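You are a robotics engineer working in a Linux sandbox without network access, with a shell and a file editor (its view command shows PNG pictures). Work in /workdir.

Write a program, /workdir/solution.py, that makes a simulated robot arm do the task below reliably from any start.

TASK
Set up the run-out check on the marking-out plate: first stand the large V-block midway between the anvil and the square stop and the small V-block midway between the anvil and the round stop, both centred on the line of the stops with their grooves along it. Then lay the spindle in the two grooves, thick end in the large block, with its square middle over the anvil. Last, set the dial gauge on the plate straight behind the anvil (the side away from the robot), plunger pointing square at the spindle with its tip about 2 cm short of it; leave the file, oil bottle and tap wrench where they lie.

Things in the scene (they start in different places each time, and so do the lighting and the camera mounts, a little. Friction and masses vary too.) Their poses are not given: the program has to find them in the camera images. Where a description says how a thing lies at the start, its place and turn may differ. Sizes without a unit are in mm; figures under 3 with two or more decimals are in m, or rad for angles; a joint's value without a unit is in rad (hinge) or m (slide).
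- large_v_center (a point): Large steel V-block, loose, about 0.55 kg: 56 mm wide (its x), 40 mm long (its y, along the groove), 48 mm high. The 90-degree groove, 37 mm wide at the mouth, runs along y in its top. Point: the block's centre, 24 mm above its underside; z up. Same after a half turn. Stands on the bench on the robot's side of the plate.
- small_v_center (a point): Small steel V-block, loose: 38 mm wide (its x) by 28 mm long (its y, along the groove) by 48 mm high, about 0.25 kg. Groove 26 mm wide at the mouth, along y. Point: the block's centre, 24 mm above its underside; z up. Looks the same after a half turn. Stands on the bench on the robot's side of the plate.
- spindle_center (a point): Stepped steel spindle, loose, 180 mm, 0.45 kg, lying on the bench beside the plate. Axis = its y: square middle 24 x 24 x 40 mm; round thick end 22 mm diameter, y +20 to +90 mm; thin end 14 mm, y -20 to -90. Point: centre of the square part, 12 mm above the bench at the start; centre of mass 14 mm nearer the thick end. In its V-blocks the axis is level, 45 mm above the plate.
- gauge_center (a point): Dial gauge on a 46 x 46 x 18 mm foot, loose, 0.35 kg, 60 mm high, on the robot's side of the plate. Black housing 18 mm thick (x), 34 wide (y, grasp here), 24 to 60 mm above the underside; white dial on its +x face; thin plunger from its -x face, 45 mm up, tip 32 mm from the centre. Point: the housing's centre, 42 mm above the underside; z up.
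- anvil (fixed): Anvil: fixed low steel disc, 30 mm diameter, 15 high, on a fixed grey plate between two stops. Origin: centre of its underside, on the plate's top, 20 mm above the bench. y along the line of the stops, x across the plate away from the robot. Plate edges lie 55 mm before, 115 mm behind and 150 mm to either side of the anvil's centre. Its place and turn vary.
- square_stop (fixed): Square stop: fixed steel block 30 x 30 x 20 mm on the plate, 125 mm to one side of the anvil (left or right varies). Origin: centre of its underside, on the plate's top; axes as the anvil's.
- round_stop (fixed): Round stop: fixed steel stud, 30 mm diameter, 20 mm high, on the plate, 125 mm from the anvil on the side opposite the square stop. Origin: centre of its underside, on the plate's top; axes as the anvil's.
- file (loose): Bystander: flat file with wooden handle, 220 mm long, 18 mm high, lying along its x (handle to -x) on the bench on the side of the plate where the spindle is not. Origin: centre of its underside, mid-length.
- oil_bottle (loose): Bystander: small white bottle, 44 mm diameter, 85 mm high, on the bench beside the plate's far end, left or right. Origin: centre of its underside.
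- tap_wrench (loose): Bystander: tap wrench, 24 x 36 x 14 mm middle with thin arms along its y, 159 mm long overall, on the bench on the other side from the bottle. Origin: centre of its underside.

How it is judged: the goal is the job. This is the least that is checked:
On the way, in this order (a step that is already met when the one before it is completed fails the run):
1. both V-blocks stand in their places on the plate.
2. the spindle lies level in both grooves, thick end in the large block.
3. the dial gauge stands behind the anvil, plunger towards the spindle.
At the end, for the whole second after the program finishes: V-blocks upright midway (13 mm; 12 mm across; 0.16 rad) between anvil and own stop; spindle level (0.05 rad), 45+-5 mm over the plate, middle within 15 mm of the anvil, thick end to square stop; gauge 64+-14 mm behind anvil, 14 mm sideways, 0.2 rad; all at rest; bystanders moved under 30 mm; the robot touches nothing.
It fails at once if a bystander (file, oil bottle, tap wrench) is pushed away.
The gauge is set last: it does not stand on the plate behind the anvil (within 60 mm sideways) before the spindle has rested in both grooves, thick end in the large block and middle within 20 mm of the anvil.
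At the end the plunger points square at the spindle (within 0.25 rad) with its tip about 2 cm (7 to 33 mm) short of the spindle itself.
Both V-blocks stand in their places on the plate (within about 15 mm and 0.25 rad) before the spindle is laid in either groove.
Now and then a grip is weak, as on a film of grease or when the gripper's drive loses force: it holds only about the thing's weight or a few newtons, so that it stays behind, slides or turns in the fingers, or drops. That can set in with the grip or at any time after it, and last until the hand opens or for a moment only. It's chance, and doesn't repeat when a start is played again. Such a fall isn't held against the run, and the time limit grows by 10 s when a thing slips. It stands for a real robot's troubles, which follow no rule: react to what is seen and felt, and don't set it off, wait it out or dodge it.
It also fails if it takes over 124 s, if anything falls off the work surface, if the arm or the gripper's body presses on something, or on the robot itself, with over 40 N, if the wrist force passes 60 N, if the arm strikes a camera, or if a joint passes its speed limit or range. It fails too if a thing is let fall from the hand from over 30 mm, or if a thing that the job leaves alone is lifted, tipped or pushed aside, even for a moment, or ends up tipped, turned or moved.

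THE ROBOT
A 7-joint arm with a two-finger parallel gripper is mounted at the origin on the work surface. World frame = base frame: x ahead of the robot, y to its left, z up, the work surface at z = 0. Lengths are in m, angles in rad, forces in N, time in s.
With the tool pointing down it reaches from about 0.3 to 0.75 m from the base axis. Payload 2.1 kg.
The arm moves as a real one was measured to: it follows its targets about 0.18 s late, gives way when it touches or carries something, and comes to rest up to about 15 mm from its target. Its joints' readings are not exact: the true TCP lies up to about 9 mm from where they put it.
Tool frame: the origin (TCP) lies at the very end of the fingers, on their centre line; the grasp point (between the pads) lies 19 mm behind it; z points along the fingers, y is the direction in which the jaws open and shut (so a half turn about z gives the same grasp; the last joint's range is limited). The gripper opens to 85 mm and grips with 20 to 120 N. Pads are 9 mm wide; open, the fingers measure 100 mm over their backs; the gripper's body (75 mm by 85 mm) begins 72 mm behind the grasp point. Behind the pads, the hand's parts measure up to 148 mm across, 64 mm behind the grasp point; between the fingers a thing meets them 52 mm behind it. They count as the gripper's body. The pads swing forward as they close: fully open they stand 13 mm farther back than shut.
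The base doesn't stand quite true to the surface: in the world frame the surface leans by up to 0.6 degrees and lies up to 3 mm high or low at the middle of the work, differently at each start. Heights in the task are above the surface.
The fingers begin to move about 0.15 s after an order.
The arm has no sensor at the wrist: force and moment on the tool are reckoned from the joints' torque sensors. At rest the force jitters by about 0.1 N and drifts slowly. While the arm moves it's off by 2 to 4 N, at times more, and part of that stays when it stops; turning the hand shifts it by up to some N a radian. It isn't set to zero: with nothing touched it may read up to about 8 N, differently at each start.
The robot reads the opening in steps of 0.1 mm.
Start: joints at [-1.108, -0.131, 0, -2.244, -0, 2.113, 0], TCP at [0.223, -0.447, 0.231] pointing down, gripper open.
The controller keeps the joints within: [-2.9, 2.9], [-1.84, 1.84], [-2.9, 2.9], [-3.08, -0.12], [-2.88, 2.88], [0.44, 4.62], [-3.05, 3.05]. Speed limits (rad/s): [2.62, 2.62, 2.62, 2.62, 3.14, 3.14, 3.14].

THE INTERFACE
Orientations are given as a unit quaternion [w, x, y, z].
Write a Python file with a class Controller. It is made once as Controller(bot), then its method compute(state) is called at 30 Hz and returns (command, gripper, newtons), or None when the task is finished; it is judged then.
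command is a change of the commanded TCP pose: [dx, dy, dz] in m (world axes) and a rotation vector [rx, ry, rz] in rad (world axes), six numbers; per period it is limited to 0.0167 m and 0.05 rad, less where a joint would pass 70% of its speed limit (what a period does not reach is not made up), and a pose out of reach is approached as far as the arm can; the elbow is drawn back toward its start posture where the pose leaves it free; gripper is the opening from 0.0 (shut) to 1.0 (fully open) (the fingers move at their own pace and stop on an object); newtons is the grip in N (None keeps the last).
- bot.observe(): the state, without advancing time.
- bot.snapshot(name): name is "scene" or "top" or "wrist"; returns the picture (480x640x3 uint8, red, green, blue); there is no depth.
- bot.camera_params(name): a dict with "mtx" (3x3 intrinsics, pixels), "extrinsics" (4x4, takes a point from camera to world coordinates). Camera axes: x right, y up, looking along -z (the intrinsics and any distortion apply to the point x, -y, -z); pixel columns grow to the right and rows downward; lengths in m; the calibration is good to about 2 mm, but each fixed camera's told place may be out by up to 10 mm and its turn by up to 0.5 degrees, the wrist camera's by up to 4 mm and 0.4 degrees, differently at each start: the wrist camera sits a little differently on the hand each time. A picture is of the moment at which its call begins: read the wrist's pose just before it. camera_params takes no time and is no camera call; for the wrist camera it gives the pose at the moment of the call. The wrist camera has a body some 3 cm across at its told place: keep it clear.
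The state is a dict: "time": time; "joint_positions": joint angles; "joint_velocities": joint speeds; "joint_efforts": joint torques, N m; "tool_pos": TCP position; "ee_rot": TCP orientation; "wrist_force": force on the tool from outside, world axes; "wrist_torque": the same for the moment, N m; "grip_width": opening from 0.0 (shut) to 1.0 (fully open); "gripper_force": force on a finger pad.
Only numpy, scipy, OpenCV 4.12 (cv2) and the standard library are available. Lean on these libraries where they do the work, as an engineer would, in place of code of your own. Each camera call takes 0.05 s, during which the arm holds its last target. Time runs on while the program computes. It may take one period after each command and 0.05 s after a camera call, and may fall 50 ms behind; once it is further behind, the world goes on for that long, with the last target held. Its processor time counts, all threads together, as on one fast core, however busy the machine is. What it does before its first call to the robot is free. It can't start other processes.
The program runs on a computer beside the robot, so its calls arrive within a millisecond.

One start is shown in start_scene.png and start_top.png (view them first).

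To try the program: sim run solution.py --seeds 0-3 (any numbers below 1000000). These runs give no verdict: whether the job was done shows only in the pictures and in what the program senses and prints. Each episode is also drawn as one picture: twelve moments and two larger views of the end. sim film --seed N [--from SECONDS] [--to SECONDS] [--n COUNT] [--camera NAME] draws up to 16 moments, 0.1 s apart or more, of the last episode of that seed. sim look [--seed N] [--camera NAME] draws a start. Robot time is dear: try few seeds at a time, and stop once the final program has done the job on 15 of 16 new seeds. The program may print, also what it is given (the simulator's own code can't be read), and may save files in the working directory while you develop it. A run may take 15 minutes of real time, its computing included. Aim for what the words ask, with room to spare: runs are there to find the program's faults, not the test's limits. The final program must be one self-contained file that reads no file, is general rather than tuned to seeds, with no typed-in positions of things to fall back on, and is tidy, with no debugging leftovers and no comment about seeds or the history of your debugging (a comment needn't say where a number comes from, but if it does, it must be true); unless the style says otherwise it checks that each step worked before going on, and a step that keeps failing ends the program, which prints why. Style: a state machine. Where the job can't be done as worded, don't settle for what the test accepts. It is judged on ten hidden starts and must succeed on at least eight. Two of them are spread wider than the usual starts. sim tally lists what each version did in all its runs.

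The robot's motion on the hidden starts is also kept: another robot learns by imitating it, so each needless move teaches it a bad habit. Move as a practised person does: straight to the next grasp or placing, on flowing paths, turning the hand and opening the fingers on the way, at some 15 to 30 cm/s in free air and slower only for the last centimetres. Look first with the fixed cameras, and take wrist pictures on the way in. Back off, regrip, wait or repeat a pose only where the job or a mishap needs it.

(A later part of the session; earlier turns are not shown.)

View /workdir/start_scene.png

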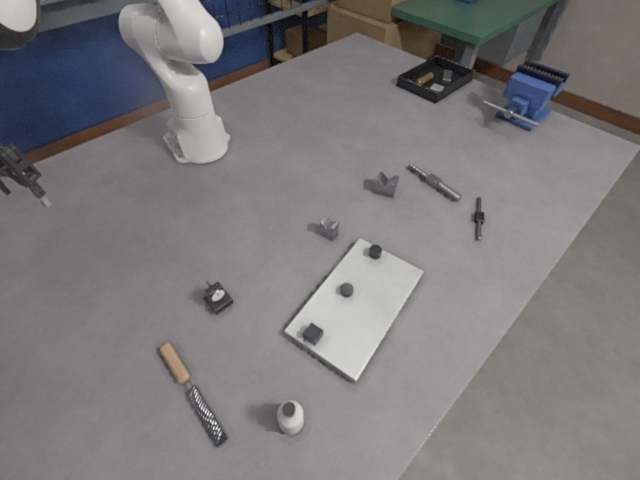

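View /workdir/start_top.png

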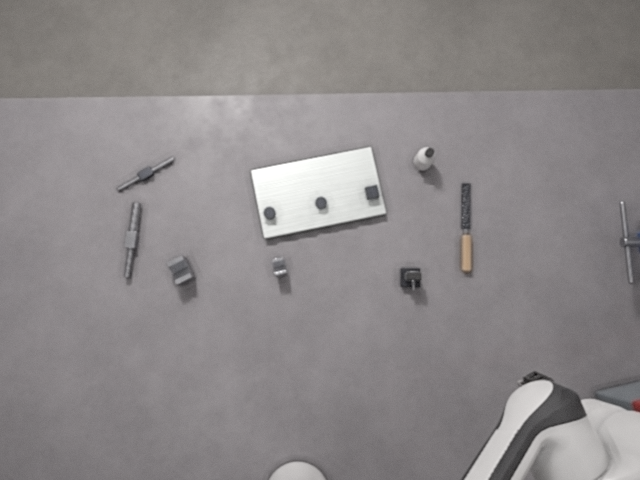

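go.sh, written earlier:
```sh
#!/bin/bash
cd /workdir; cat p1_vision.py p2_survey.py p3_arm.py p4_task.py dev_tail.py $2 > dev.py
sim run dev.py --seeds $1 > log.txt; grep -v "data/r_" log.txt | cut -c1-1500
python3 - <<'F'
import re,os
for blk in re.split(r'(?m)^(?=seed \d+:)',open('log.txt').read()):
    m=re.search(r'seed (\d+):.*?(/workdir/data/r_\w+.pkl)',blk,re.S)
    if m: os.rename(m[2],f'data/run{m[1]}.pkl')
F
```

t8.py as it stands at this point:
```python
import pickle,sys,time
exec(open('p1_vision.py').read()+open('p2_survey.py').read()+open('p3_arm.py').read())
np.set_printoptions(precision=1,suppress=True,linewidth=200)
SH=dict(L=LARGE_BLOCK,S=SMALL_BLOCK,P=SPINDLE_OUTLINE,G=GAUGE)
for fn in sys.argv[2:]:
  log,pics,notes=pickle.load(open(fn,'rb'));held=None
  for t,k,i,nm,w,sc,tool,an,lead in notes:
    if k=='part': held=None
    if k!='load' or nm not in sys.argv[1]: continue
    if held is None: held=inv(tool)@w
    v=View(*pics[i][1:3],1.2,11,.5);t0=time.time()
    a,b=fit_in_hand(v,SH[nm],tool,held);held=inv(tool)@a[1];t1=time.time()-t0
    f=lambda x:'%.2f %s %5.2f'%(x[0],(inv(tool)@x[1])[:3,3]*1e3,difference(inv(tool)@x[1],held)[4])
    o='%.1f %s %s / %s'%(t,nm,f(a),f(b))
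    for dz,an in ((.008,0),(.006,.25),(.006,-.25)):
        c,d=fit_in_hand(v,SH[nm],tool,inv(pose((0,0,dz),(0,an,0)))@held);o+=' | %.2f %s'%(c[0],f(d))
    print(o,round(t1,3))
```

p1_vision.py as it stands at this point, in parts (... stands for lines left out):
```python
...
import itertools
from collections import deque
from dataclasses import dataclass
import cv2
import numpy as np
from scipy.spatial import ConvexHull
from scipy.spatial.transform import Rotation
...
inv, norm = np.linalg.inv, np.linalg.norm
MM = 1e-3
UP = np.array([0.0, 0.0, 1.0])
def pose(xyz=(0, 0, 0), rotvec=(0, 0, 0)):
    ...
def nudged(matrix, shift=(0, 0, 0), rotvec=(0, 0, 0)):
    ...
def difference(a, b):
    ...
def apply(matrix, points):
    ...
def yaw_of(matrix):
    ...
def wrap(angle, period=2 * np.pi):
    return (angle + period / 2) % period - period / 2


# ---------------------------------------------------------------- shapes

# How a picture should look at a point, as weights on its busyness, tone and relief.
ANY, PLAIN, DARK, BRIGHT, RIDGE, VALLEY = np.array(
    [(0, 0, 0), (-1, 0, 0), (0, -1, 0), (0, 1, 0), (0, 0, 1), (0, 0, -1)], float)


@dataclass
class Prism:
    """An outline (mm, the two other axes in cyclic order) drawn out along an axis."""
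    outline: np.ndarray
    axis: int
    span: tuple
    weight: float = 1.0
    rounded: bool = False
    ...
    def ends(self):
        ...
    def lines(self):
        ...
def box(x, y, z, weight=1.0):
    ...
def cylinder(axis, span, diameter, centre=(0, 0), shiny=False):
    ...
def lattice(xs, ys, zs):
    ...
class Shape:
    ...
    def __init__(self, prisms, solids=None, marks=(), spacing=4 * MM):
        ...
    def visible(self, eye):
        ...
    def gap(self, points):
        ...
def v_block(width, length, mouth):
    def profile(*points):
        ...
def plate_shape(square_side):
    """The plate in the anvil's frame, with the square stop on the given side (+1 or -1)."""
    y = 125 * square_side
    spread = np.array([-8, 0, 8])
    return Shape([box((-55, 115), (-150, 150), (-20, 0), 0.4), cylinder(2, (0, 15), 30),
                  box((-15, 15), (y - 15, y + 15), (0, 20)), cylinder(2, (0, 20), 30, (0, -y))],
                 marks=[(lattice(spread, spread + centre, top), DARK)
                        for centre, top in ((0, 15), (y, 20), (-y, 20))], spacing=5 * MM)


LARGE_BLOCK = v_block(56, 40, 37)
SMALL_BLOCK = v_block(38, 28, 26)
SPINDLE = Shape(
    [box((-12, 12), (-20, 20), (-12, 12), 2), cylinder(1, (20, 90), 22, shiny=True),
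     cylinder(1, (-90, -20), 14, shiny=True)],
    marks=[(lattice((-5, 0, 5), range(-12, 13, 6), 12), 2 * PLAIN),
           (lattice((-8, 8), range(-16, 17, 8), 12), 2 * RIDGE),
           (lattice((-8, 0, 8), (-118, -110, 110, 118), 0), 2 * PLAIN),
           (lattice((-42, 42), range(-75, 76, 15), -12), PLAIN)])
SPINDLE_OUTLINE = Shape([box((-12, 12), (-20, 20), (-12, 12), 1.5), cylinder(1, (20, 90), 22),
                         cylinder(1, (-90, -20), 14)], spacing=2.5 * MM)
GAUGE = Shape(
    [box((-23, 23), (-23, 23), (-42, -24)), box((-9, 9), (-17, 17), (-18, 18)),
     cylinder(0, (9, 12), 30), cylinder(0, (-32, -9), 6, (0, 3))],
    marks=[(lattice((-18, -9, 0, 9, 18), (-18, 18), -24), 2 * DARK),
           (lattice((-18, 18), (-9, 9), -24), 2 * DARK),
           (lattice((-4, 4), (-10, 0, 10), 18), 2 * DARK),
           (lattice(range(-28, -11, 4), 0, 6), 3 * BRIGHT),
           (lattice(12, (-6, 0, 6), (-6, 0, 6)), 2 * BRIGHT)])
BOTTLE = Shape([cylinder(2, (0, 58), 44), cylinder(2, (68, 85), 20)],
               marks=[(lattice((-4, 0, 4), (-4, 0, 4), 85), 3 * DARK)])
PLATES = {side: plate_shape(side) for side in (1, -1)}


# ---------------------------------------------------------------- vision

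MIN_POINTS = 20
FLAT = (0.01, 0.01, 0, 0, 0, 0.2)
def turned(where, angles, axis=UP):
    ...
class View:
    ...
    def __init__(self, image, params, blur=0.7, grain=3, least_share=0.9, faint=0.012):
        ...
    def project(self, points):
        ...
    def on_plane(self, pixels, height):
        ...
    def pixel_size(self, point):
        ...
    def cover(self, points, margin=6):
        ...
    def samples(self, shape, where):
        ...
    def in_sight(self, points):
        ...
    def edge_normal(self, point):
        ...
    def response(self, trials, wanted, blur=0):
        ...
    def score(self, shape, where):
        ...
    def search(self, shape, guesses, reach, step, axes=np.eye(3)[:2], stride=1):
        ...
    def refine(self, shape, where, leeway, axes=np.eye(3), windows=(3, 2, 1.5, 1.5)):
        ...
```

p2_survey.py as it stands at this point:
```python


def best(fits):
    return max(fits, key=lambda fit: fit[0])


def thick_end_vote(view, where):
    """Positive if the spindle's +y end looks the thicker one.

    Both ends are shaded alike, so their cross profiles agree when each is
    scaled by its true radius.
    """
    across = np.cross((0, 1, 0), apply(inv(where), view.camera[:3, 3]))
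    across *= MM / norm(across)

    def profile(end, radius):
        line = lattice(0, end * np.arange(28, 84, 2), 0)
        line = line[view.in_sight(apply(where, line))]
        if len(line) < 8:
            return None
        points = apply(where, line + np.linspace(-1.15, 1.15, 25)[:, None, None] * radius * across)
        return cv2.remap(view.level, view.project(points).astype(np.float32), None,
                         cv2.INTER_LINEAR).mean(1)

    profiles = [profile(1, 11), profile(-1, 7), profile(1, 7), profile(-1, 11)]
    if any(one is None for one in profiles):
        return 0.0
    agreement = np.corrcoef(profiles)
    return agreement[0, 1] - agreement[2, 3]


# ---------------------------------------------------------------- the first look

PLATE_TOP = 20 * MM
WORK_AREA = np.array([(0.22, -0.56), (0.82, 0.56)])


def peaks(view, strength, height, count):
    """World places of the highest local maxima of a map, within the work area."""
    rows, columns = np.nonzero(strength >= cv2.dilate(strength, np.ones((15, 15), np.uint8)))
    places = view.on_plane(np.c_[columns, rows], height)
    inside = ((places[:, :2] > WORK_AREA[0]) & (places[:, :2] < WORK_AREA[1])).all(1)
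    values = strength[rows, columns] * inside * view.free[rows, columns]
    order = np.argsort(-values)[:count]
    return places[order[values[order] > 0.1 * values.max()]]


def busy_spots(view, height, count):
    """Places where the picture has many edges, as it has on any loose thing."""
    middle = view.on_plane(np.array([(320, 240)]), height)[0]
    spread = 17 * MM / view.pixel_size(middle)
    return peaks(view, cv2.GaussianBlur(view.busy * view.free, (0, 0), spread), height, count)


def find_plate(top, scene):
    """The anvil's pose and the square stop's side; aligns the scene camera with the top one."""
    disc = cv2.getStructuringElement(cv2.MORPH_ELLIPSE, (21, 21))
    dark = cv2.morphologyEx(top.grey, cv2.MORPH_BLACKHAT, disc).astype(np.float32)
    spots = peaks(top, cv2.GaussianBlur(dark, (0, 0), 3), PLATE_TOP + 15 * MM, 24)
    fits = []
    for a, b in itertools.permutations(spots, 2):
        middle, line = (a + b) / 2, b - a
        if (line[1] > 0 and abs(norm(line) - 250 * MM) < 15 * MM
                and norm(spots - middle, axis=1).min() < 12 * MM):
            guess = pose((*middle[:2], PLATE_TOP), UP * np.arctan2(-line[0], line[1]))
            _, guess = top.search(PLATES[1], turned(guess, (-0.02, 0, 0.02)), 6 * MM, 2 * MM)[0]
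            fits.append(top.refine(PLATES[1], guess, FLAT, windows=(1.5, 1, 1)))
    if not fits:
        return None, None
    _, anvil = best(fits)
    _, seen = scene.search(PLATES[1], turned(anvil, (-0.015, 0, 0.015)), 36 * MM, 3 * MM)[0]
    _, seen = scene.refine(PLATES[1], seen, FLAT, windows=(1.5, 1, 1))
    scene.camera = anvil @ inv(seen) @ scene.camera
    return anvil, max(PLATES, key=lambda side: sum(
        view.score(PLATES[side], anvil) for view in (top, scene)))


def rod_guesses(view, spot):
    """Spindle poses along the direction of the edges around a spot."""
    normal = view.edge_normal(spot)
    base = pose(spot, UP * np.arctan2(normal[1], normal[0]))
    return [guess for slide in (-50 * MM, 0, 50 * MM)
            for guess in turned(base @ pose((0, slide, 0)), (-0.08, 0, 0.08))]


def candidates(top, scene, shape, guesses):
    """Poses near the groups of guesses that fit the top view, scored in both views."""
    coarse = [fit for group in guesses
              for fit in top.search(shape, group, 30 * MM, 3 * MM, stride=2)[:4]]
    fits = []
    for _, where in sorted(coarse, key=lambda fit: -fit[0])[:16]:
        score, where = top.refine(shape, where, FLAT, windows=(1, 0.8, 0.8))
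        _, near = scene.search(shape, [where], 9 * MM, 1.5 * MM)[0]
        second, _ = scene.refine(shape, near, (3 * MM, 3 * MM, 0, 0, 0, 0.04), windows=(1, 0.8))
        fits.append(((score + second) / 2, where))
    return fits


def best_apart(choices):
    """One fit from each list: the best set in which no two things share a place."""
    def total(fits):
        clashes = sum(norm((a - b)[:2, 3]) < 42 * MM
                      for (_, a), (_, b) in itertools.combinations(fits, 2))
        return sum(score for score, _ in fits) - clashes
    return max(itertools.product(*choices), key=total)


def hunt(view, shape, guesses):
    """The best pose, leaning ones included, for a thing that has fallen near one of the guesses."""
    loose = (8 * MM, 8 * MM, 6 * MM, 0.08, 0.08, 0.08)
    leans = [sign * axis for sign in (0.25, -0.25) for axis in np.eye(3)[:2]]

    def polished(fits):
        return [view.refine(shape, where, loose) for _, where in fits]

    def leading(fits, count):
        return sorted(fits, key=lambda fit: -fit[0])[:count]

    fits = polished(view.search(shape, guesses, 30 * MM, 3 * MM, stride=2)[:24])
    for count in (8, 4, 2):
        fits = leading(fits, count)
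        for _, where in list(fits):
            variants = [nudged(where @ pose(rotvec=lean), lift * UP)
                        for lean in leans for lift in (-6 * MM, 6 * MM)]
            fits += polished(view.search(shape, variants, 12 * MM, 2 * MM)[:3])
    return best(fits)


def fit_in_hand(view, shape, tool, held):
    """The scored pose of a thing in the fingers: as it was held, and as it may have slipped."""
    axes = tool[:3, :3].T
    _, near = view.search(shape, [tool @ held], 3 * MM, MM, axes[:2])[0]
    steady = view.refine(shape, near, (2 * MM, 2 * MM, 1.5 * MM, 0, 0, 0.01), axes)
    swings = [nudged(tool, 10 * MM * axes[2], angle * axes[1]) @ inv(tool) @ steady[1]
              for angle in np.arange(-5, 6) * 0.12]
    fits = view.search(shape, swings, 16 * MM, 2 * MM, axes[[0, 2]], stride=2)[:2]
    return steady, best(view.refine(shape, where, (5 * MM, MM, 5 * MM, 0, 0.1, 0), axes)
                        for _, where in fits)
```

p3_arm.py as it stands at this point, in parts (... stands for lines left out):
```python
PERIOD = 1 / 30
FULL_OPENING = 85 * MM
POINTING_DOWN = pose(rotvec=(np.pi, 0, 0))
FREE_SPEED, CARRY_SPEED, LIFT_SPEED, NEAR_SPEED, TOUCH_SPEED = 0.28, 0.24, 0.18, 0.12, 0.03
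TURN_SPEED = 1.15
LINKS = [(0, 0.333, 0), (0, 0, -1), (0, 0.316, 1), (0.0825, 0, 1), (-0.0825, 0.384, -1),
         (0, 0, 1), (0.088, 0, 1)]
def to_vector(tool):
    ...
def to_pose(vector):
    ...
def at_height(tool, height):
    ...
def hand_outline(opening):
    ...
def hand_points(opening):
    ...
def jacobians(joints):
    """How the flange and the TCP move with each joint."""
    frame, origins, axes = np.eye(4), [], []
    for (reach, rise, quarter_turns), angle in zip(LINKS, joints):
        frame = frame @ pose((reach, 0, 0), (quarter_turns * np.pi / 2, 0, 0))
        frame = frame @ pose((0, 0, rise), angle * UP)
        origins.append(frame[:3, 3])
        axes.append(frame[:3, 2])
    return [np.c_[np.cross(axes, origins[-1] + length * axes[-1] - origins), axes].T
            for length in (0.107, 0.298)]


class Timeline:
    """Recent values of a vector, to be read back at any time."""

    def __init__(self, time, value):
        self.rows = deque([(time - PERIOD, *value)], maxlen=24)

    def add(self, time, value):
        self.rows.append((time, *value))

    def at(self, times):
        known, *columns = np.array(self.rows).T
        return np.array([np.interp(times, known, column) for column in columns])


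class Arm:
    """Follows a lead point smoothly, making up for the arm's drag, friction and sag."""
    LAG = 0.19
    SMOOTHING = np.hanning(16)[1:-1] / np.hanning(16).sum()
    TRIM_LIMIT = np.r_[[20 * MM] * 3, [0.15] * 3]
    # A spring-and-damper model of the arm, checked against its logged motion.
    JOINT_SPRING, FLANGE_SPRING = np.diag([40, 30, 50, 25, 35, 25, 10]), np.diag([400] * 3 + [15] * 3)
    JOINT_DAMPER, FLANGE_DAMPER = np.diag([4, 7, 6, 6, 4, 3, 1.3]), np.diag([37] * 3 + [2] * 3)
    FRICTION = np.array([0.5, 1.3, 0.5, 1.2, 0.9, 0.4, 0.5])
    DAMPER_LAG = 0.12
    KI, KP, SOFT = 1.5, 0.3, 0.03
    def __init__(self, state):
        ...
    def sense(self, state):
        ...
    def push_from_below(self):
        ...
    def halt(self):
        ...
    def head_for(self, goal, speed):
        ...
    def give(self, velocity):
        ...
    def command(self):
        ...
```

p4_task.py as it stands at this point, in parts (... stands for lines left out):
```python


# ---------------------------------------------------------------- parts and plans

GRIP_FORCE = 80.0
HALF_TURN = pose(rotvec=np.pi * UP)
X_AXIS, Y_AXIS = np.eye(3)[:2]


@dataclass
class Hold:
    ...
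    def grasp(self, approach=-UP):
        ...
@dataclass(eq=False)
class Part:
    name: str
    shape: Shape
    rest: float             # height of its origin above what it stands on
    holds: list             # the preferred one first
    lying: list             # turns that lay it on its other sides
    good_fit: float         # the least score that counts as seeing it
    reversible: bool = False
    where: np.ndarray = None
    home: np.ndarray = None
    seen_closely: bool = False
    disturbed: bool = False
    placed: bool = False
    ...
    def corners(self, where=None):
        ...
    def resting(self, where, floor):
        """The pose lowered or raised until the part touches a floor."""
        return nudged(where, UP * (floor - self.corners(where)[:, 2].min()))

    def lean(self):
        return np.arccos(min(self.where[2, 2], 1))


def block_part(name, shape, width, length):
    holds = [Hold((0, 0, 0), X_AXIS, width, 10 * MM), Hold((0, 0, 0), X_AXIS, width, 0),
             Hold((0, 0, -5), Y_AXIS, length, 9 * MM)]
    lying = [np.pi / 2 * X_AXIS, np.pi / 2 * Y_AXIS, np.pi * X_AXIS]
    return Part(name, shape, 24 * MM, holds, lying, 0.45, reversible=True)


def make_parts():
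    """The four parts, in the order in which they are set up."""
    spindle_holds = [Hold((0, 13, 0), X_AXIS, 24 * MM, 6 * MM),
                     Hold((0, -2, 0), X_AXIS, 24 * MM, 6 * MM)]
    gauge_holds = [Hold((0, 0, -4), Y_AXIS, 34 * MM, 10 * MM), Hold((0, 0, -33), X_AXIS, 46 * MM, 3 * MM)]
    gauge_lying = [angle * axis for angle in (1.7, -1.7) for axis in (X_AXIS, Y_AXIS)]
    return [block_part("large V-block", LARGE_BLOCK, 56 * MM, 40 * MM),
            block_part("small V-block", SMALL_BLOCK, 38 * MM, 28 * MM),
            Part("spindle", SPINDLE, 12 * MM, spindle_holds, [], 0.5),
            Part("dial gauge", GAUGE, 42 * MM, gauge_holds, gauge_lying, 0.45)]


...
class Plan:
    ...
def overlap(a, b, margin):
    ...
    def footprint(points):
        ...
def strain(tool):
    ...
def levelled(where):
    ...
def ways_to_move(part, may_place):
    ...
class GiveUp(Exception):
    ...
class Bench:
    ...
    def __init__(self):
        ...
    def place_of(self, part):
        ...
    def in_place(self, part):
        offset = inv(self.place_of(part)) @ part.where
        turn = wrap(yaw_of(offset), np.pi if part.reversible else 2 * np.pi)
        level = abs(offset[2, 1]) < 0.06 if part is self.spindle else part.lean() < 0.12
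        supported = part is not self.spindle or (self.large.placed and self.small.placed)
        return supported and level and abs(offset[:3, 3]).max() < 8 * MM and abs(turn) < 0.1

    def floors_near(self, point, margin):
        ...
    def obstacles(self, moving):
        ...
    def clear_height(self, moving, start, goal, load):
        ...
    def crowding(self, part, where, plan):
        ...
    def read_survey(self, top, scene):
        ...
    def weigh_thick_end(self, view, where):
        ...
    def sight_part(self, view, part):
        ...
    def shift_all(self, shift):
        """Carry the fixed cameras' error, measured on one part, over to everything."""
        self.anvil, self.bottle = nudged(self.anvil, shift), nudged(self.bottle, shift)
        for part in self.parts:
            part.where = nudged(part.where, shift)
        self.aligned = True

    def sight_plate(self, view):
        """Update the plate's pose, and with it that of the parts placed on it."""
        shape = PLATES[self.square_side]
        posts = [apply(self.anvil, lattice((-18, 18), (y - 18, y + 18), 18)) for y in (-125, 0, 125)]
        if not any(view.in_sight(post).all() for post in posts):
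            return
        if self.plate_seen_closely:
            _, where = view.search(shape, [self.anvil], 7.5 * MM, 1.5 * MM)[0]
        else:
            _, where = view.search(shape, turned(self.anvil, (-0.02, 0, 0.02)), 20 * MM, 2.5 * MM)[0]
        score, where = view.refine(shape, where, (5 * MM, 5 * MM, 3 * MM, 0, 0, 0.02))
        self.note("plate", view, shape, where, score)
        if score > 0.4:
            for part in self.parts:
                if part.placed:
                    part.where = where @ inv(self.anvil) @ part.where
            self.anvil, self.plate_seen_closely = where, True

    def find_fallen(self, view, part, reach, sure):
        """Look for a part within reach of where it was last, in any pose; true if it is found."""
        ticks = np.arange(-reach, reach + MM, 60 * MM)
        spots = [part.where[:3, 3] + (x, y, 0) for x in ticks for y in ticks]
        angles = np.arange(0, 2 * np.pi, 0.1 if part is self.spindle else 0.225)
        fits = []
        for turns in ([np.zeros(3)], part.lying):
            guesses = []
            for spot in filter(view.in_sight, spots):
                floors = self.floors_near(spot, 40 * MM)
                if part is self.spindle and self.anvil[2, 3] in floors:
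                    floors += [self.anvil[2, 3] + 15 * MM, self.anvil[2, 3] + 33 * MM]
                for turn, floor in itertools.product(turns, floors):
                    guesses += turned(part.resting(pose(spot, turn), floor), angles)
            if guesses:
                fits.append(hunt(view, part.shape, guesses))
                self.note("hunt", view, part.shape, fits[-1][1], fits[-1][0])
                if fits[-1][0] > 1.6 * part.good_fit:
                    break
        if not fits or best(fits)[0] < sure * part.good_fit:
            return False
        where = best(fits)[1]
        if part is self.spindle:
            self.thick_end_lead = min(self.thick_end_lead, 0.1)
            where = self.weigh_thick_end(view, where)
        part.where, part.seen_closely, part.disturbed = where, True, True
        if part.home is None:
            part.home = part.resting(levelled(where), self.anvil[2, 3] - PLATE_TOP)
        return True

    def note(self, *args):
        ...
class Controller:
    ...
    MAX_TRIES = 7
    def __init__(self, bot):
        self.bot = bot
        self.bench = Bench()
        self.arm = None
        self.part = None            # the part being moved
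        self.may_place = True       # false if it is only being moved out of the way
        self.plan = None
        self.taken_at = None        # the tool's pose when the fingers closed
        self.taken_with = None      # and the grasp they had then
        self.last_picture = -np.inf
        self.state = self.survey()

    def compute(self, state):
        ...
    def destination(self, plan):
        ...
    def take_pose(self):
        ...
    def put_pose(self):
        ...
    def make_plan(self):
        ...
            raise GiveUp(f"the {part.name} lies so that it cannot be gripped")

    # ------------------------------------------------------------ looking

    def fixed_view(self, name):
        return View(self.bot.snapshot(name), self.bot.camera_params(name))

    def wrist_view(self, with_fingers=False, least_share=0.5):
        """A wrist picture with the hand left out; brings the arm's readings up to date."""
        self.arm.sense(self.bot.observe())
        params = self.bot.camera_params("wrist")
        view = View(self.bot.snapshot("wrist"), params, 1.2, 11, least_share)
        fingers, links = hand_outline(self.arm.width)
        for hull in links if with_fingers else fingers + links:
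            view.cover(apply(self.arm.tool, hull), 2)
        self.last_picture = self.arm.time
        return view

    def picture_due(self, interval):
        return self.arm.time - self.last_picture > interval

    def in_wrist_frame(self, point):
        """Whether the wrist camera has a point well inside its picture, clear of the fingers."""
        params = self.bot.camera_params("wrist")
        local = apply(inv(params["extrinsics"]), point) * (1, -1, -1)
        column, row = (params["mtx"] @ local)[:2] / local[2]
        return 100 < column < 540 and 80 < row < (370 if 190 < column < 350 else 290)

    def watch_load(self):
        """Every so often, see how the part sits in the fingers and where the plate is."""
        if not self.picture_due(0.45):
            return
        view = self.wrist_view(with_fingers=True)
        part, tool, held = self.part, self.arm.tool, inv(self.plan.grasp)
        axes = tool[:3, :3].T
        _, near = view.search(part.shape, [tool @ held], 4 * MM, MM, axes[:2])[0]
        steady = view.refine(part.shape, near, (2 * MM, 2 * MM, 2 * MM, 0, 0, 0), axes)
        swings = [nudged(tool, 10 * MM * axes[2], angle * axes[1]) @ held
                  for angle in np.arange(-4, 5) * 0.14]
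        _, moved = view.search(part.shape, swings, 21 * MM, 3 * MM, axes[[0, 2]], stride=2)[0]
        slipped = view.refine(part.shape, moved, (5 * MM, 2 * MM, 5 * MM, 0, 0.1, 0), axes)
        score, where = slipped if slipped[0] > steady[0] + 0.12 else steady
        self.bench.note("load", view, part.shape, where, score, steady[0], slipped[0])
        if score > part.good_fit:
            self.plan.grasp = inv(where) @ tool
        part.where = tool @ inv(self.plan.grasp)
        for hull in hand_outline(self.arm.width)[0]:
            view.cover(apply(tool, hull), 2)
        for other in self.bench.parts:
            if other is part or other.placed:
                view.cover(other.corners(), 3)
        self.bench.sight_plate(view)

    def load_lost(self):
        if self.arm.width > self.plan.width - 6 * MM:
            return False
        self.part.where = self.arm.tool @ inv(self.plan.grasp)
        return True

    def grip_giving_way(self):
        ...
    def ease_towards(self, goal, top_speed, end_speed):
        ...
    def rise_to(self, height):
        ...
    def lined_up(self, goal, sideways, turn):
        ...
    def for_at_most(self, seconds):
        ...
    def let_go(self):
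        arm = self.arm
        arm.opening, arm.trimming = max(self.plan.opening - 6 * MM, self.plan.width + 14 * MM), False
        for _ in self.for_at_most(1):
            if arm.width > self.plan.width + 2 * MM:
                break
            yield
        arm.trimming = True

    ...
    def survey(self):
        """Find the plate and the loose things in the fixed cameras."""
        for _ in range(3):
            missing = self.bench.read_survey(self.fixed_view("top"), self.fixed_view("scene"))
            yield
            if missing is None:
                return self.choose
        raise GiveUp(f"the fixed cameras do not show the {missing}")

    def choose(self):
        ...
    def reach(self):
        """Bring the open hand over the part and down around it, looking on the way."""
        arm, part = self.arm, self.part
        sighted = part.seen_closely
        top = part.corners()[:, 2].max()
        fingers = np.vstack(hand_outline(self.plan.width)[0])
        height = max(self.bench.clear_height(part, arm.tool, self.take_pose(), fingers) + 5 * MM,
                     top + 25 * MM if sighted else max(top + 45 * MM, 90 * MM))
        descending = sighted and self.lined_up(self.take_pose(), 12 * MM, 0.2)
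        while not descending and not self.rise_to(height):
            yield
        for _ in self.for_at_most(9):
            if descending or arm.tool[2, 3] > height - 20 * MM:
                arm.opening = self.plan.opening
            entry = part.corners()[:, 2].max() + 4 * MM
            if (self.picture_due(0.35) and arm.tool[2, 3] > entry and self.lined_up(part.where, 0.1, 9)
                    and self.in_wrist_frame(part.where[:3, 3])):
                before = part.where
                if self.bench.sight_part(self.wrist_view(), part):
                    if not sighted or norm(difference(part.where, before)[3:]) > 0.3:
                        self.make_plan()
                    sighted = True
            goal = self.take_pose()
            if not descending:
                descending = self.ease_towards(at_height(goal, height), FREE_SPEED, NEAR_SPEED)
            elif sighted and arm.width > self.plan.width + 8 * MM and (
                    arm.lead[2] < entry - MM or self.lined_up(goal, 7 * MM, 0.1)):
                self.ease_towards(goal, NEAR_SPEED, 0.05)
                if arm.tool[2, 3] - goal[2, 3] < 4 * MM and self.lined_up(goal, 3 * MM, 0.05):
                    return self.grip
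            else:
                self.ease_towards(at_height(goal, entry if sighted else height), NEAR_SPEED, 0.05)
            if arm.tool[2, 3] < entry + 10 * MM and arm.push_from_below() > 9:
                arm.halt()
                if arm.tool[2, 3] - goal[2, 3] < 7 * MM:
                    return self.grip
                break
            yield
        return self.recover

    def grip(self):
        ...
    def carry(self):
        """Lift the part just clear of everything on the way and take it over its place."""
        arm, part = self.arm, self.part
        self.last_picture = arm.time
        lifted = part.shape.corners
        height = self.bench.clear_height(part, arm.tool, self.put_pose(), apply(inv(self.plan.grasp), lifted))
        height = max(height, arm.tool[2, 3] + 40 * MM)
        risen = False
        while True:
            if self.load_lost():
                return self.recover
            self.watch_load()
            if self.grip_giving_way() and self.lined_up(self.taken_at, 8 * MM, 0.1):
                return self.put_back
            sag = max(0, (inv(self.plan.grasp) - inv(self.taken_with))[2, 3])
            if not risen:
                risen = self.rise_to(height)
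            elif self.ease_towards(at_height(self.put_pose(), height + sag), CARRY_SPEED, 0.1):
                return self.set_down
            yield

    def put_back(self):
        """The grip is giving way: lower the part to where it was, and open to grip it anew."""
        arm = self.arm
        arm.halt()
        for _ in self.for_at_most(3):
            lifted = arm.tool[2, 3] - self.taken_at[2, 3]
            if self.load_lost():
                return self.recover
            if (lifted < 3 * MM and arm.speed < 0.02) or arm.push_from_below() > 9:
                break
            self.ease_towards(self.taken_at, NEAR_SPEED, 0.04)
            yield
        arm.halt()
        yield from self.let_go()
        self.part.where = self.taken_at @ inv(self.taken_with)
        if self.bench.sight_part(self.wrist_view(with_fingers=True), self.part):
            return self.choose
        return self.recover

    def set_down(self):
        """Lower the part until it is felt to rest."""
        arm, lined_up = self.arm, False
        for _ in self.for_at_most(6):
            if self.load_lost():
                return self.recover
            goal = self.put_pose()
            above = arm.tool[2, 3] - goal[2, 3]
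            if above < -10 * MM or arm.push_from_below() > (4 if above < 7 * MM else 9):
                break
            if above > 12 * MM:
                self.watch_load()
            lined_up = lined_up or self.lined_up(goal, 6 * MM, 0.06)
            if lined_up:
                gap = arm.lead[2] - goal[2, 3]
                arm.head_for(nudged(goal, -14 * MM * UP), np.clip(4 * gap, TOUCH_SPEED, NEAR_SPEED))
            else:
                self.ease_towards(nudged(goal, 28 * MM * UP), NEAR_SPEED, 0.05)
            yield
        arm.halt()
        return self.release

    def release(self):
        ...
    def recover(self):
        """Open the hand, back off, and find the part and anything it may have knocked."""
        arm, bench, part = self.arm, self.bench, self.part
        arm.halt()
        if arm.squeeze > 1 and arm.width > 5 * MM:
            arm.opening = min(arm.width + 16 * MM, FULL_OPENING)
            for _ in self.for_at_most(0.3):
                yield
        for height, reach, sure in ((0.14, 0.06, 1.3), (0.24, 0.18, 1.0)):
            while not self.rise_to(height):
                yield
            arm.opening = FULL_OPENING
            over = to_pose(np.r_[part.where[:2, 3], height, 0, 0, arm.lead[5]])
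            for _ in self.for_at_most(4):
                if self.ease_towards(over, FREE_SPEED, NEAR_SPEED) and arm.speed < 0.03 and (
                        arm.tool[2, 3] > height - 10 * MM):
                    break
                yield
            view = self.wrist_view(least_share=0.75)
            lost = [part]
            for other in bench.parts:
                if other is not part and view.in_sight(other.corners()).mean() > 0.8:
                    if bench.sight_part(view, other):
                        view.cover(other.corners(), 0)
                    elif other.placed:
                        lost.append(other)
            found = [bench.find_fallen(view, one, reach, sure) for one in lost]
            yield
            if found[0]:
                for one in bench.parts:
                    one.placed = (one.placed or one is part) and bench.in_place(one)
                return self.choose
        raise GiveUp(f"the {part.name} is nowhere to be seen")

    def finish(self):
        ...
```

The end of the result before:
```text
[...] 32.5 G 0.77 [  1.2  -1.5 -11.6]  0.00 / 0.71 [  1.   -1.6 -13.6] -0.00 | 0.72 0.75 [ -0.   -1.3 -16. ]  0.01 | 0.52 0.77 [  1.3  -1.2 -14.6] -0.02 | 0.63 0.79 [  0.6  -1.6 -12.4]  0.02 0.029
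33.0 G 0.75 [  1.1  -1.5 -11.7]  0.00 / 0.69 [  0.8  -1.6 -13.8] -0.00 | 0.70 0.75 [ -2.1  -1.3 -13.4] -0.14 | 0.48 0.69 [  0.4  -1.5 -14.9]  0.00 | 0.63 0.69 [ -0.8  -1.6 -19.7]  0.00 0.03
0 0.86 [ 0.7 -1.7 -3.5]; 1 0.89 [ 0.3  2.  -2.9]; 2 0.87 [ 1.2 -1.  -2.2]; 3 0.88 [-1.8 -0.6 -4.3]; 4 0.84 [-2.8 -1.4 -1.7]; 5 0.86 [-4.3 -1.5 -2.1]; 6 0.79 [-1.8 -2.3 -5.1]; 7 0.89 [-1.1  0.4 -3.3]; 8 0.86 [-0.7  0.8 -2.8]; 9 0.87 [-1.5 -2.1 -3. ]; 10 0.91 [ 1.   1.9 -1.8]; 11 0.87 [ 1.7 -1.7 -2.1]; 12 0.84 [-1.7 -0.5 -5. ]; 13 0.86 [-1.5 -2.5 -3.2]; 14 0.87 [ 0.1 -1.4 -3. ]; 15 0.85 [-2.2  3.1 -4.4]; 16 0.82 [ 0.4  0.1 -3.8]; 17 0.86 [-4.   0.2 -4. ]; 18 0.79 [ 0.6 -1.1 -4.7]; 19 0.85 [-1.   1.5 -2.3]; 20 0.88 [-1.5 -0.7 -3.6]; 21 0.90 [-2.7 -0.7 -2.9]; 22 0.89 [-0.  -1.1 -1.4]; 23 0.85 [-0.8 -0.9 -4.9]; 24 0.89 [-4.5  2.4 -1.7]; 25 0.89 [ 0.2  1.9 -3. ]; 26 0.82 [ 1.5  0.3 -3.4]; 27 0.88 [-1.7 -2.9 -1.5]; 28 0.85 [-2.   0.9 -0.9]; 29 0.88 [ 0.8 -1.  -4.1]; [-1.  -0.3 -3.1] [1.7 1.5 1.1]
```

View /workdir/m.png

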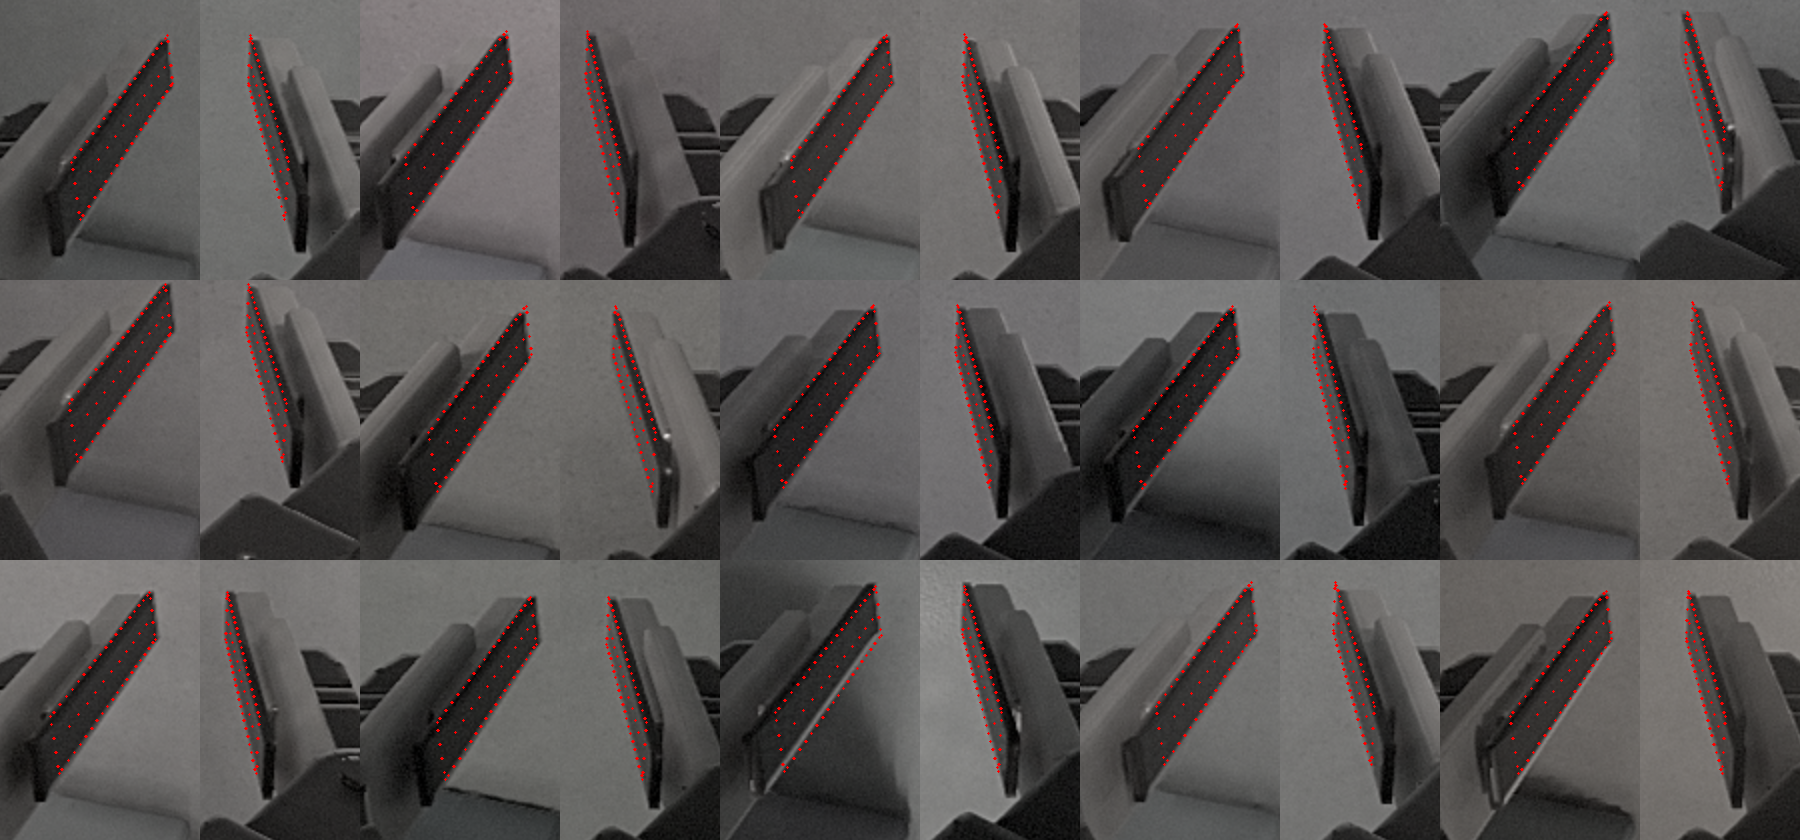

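```bash
cd /workdir; python3 - <<'E'
def sub(fn,*pairs):
    s=open(fn).read()
    for a,b in pairs:
        assert a in s,(fn,a); s=s.replace(a,b)
    open(fn,'w').write(s)
sub('p1_vision.py',
("""GAUGE = Shape(
    [box((-23, 23), (-23, 23), (-42, -24)), box((-9, 9), (-17, 17), (-18, 18)),""","""GAUGE = Shape(      # its rounded edges make it look a little smaller than it is
    [box((-22.6, 22.6), (-22.6, 22.6), (-42, -24)), box((-8.6, 8.6), (-16.6, 16.6), (-18, 17.6)),"""),
("PLATES = {side","""OPEN_PADS = Shape([box((-4.5, 4.5), (y - 0.05, y + 0.05), (-54, -13)) for y in (-43.3, 43.3)],
                  marks=[(lattice(0, (-43.2, 43.2), range(-46, -14, 3)), DARK)], spacing=2 * MM)
PLATES = {side"""))
sub('p2_survey.py',
("""    _, near = view.search(shape, [tool @ held], 3 * MM, MM, axes[:2])[0]
    steady = view.refine(shape, near, (2 * MM, 2 * MM, 1.5 * MM, 0, 0, 0.01), axes)
""","""    twists = turned(tool @ held, (-0.025, 0, 0.025), axes[2])
    _, near = view.search(shape, twists, 3 * MM, MM, axes[:2])[0]
    steady = view.refine(shape, near, (2 * MM, 2 * MM, 1.5 * MM, 0, 0, 0.02), axes)
"""))
open('p2_survey.py','a').write('''

def camera_error(view, tool):
    """The shift, in the tool frame, by which the wrist camera misplaces the open pads."""
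    axes = tool[:3, :3].T
    heights = [nudged(tool, lift * UP) for lift in (-3 * MM, 0, 3 * MM)]
    score, seen = best(view.refine(OPEN_PADS, where, (2 * MM, 2 * MM, 2 * MM, 0, 0, 0), axes)
                       for _, where in view.search(OPEN_PADS, heights, 6 * MM, 0.5 * MM, axes[:2]))
    return (inv(tool) @ seen)[:3, 3] * (score > 0.6)
''')
sub('p3_arm.py',("LAG = 0.19","LAG = 0.225"),("DAMPER_LAG = 0.12\n    KI, KP, SOFT = 1.5, 0.3, 0.03","DAMPER_LAG = 0.125"),("self.SOFT","0.03"),("self.KI *","1.6 *"),("self.KP *","0.25 *"))
s=open('p4_task.py').read()
a=s.index("    def sight_plate"); b=s.index("    def find_fallen")
s=s[:a]+'''    def sight_plate(self, view):
        """Update the plate's pose, and with it that of the parts placed on it."""
        shape, axes = PLATES[self.square_side], self.anvil[:3, :3].T
        posts = [apply(self.anvil, lattice((-18, 18), (y - 18, y + 18), 18)) for y in (-125, 0, 125)]
        post_seen = any(view.in_sight(post).all() for post in posts)
        sides = [apply(self.anvil, lattice(x, range(-150, 151, 10), 0)) for x in (-55, 115)]
        sides_seen = all(view.in_sight(side).sum() > 6 for side in sides)
        if not (post_seen or sides_seen and self.plate_seen_closely):
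            return
        # The long sides alone do not tell where the plate is along the line of the stops.
        reach, lifts = (8 * MM, (0,)) if self.plate_seen_closely else (20 * MM, (-5 * MM, 0, 5 * MM))
        guesses = [guess for lift in lifts
                   for guess in turned(nudged(self.anvil, lift * UP), (-0.015, 0, 0.015))]
        fits = view.search(shape, guesses, reach, 2 * MM, axes[:2] * [[1], [post_seen]], stride=3)
        leeway = (5 * MM, 5 * MM * post_seen, 3 * MM, 0, 0, 0.02)
        score, where = best(view.refine(shape, guess, leeway, axes) for _, guess in fits[:2])
        self.note("plate", view, shape, where, score)
        if score > (0.38 if post_seen else 0.15):
            for part in self.parts:
                if part.placed:
                    part.where = where @ inv(self.anvil) @ part.where
            self.anvil, self.plate_seen_closely = where, True

'''+s[b:]
a=s.index("    def wrist_view"); b=s.index("    def picture_due")
s=s[:a]+'''    def wrist_picture(self):
        """A wrist picture and its corrected camera; brings the arm's readings up to date."""
        self.arm.sense(self.bot.observe())
        params = self.bot.camera_params("wrist")
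        extrinsics = nudged(np.array(params["extrinsics"]), -self.arm.tool[:3, :3] @ self.wrist_error)
        self.last_picture = self.arm.time
        return self.bot.snapshot("wrist"), {"mtx": params["mtx"], "extrinsics": extrinsics}

    def without_hand(self, view):
        fingers, links = hand_outline(self.arm.width)
        for hull in fingers + links:
            view.cover(apply(self.arm.tool, hull), 2)
        return view

    def wrist_view(self, least_share=0.5):
        return View(*self.wrist_picture(), blur=1.2, grain=11, least_share=least_share)

'''+s[b:]
a=s.index("    def watch_load"); b=s.index("    def load_lost")
s=s[:a]+'''    def watch_load(self):
        """Every so often, see how the part sits in the fingers and where the plate is."""
        if not self.picture_due(0.55):
            return
        part, picture = self.part, self.wrist_picture()
        tool, shape = self.arm.tool, SPINDLE_OUTLINE if part.shape is SPINDLE else part.shape
        view = View(*picture, blur=1.2, least_share=0.5)
        steady, slipped = fit_in_hand(view, shape, tool, inv(self.plan.grasp))
        score, where = slipped if slipped[0] > steady[0] + 0.14 else steady
        self.bench.note("load", view, part.shape, where, score, steady[0], slipped[0])
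        if score > 0.4:
            self.plan.grasp = inv(where) @ tool
        part.where = tool @ inv(self.plan.grasp)
        if self.bench.floors_near(tool[:3, 3], 50 * MM)[0] == self.bench.anvil[2, 3]:
            # Only strong edges count here, so that the plate's brushed grain does not.
            view = self.without_hand(View(*picture, blur=2, least_share=0.5, faint=0.05))
            for other in self.bench.parts:
                if other is part or other.placed:
                    view.cover(other.corners(), 3)
            self.bench.sight_plate(view)

'''+s[b:]
open('p4_task.py','w').write(s)
sub('p4_task.py',("GRIP_FORCE = 80.0","GRIP_FORCE = 60.0"),
("self.wrist_view(with_fingers=True)","self.wrist_view()"),
("sight_part(self.wrist_view(), part):\n                    if","sight_part(self.without_hand(self.wrist_view()), part):\n                    if"),
("view = self.wrist_view(least_share=0.75)","view = self.without_hand(self.wrist_view(least_share=0.75))"),
("        self.last_picture = -np.inf\n","        self.wrist_error = np.zeros(3)\n        self.last_picture = -np.inf\n"),
('''cameras."""
        for _ in range(3):''','''cameras."""
        self.wrist_error = camera_error(self.wrist_view(), self.arm.tool)
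        for _ in range(3):'''),
("    good_fit: float ","    weight: float\n    good_fit: float "),
("def block_part(name, shape, width, length):","def block_part(name, shape, width, length, weight):"),
("holds, lying, 0.45,","holds, lying, weight, 0.45,"),("56 * MM, 40 * MM)","56 * MM, 40 * MM, 5.4)"),("38 * MM, 28 * MM)","38 * MM, 28 * MM, 2.5)"),
("[], 0.5)","[], 4.4, 0.5)"),("gauge_lying, 0.45)","gauge_lying, 3.4, 0.45)"),
("        self.last_picture = arm.time\n        lifted = part.shape.corners\n","        self.last_picture, arm.load = arm.time, part.weight\n        lifted = part.shape.corners\n"),
("        arm = self.arm\n        arm.opening, arm.trimming = max(","        arm = self.arm\n        arm.load = 0.0\n        arm.opening, arm.trimming = max("),
("        arm.halt()\n        if arm.squeeze > 1","        arm.halt()\n        arm.load = 0.0\n        if arm.squeeze > 1"),
("arm.tool[2, 3] - goal[2, 3] < 4 * MM and self.lined_up(goal, 3 * MM, 0.05)","arm.tool[2, 3] - goal[2, 3] < 7 * MM and self.lined_up(goal, 3.5 * MM, 0.05)"),
("abs(offset[:3, 3]).max() < 8 * MM","(abs(offset[:3, 3]) < tolerance).all()"),
("        supported = part","        tolerance = np.array([9, 9, 7 if part is self.spindle else 10]) * MM\n        supported = part"),
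("if above < -10 * MM or arm.push_from_below() > (4 if above < 7 * MM else 9):","if above < -10 * MM or arm.push_from_below() > (3.5 if above < 7 * MM else 8):"),
)
E
export OMP_NUM_THREADS=1; python3 t8.py P data/old1.pkl | cut -c1-220; ./go.sh 1-4;  python3 show.py 3 v
```

View /workdir/v.png

```text
27.8 P 0.57 [-16.7   2.   -5.5]  0.00 / 0.54 [-17.2   2.4  -6.6]  0.04 | 0.54 0.59 [-17.4   2.8  -5.8] -0.05 | 0.37 0.54 [-24.4   1.7 -19.6] -0.13 | 0.47 0.51 [-11.5   5.1   1.8]  0.28 0.046
28.3 P 0.64 [-17.4   1.9  -6.6]  0.00 / 0.68 [-17.8   2.2  -7.5]  0.04 | 0.60 0.69 [-18.6   1.7  -9.2]  0.01 | 0.33 0.56 [-18.1   2.5  -6.5] -0.11 | 0.50 0.53 [-12.3   2.5  -3.7]  0.34 0.038
31.6 P 0.58 [-16.    1.9  -6.5]  0.00 / 0.58 [-16.4   2.2  -7.6]  0.05 | 0.44 0.55 [-15.    2.7  -5.2]  0.04 | 0.36 0.52 [-14.9   2.6  -5. ]  0.04 | 0.45 0.50 [-14.1   4.6  -4.5]  0.16 0.032
32.1 P 0.65 [-16.7   1.8  -7.7]  0.00 / 0.68 [-16.9   1.8  -8.6]  0.02 | 0.64 0.68 [-17.4   1.7  -9.6]  0.01 | 0.32 0.57 [-15.6   2.5  -6.2] -0.13 | 0.52 0.53 [-14.    2.   -4.3]  0.15 0.032
32.6 P 0.64 [-16.8   2.   -8.1]  0.00 / 0.63 [-16.5   2.2  -7.5]  0.01 | 0.58 0.63 [-17.1   1.9  -9.1]  0.01 | 0.35 0.53 [-14.1   2.3  -4.9]  0.13 | 0.47 0.51 [-13.2   2.6  -3.7]  0.21 0.031
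33.0 P 0.61 [-16.6   2.1  -8.2]  0.00 / 0.60 [-16.6   2.1  -8.3]  0.01 | 0.53 0.59 [-17.5   1.5 -10.6] -0.00 | 0.34 0.52 [-18.    1.2 -12.1] -0.03 | 0.49 0.52 [-12.6   1.9  -8.2]  0.25 0.029
33.5 P 0.68 [-16.9   1.9  -8.7]  0.00 / 0.69 [-17.    1.8  -9.1]  0.01 | 0.62 0.69 [-17.2   1.7  -9.6]  0.01 | 0.35 0.58 [-15.6   3.5  -0.4] -0.06 | 0.48 0.57 [-11.9   1.9  -5.8]  0.27 0.031
34.0 P 0.65 [-16.9   1.9  -8.8]  0.00 / 0.66 [-16.8   1.9  -8.8]  0.01 | 0.60 0.67 [-17.1   1.7  -9.7]  0.01 | 0.37 0.54 [-15.4   3.6  -0.2] -0.07 | 0.38 0.47 [-9.7  4.8  2.6]  0.25 0.038
34.5 P 0.64 [-16.9   1.8  -9. ]  0.00 / 0.65 [-17.    1.7  -9.4]  0.01 | 0.60 0.65 [-17.2   1.6 -10.1]  0.01 | 0.32 0.53 [-14.2   3.5   1.9] -0.01 | 0.43 0.48 [-8.6  4.5  1.4]  0.40 0.032
34.9 P 0.67 [-17.1   1.7  -9.4]  0.00 / 0.67 [-17.1   1.7  -9.6]  0.01 | 0.60 0.67 [-17.2   1.6 -10. ]  0.01 | 0.32 0.46 [-17.1   1.6  -8.9] -0.01 | 0.39 0.41 [-13.2   4.7   3.3]  0.00 0.035
seed 1: ran (32.0 s, 1.53 s of it while the program computed)
  peaks (forces smoothed over 0.04 s; joint_speed as a share of its limit): {'wrist_N': 12.32, 'joint_speed': 0.53}
  printed:
    The run-out check is set up.
    survey@0.0 reach@1.7 grip@4.1 carry@4.6 set_down@7.3 release@8.7 reach@9.2 grip@11.6 carry@12.1 set_down@14.1 release@15.5 reach@16.0 grip@18.8 carry@19.2 set_down@21.2 release@22.6 reach@23.0 grip@25.9 carry@26.4 set_down@28.0 release@29.7 finish@30.2
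    large V-block True 1 [-1.7 59.  24.7] -0.007; small V-block True 1 [  1.7 -63.9  24.4] 0.019; spindle True 1 [-0.1 -0.3 45.1] 0.022; dial gauge True 1 [64.8  0.9 40. ] -0.001; 
seed 2: ran (32.7 s, 1.57 s of it while the program computed)
  peaks (forces smoothed over 0.04 s; joint_speed as a share of its limit): {'wrist_N': 9.81, 'joint_speed': 0.51}
  printed:
    The run-out check is set up.
    survey@0.0 reach@1.8 grip@4.8 carry@5.2 set_down@6.3 release@7.9 reach@8.4 grip@11.1 carry@11.6 set_down@13.5 release@15.1 reach@15.6 grip@18.8 carry@19.2 set_down@21.5 release@22.8 reach@23.2 grip@26.1 carry@26.5 set_down@29.1 release@30.4 finish@30.9
    large V-block True 1 [  2.3 -61.8  24.3] 0.009; small V-block True 1 [-0.5 60.7 24.6] 3.131; spindle True 1 [ 1.   0.  47.1] -3.127; dial gauge True 1 [63.   0.9 46.2] 0.018; 
seed 3: ran (30.39 s, 1.51 s of it while the program computed)
  peaks (forces smoothed over 0.04 s; joint_speed as a share of its limit): {'wrist_N': 13.04, 'joint_speed': 0.48}
  printed:
    The run-out check is set up.
    survey@0.0 reach@1.7 grip@5.2 carry@5.6 set_down@6.9 release@8.3 reach@8.8 grip@10.9 carry@11.3 set_down@13.2 release@14.6 reach@15.1 grip@17.6 carry@18.1 set_down@20.3 release@21.6 reach@22.0 grip@24.2 carry@24.7 set_down@26.5 release@28.1 finish@28.5
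    large V-block True 1 [  2.1 -64.5  22.5] 3.141; small V-block True 1 [ 1.4 61.4 22.4] 0.007; spindle True 1 [ 2.8  0.4 40.5] -3.138; dial gauge True 1 [63.6  0.7 40.8] 0.014; 
seed 4: ran (30.57 s, 1.54 s of it while the program computed)
  peaks (forces smoothed over 0.04 s; joint_speed as a share of its limit): {'wrist_N': 11.86, 'joint_speed': 0.56}
  printed:
    The run-out check is set up.
    survey@0.0 reach@1.7 grip@5.3 carry@5.7 set_down@6.9 release@8.5 reach@9.0 grip@11.2 carry@11.7 set_down@12.8 release@14.1 reach@14.6 grip@17.6 carry@18.0 set_down@19.9 release@21.7 reach@22.1 grip@24.6 carry@25.1 set_down@26.7 release@28.3 finish@28.7
    large V-block True 1 [ 2.1 64.5 24.2] -0.01; small V-block True 1 [  0.4 -60.7  25.6] 0.009; spindle True 1 [ 1.2 -0.3 42.8] -0.018; dial gauge True 1 [63.7 -0.1 41.5] -0.003; 
seed 1 drawn, picture: /workdir/pics/film_40_1.png
seed 2 drawn, picture: /workdir/pics/film_40_2.png
seed 3 drawn, picture: /workdir/pics/film_40_3.png
seed 4 drawn, picture: /workdir/pics/film_40_4.png
4 run
```

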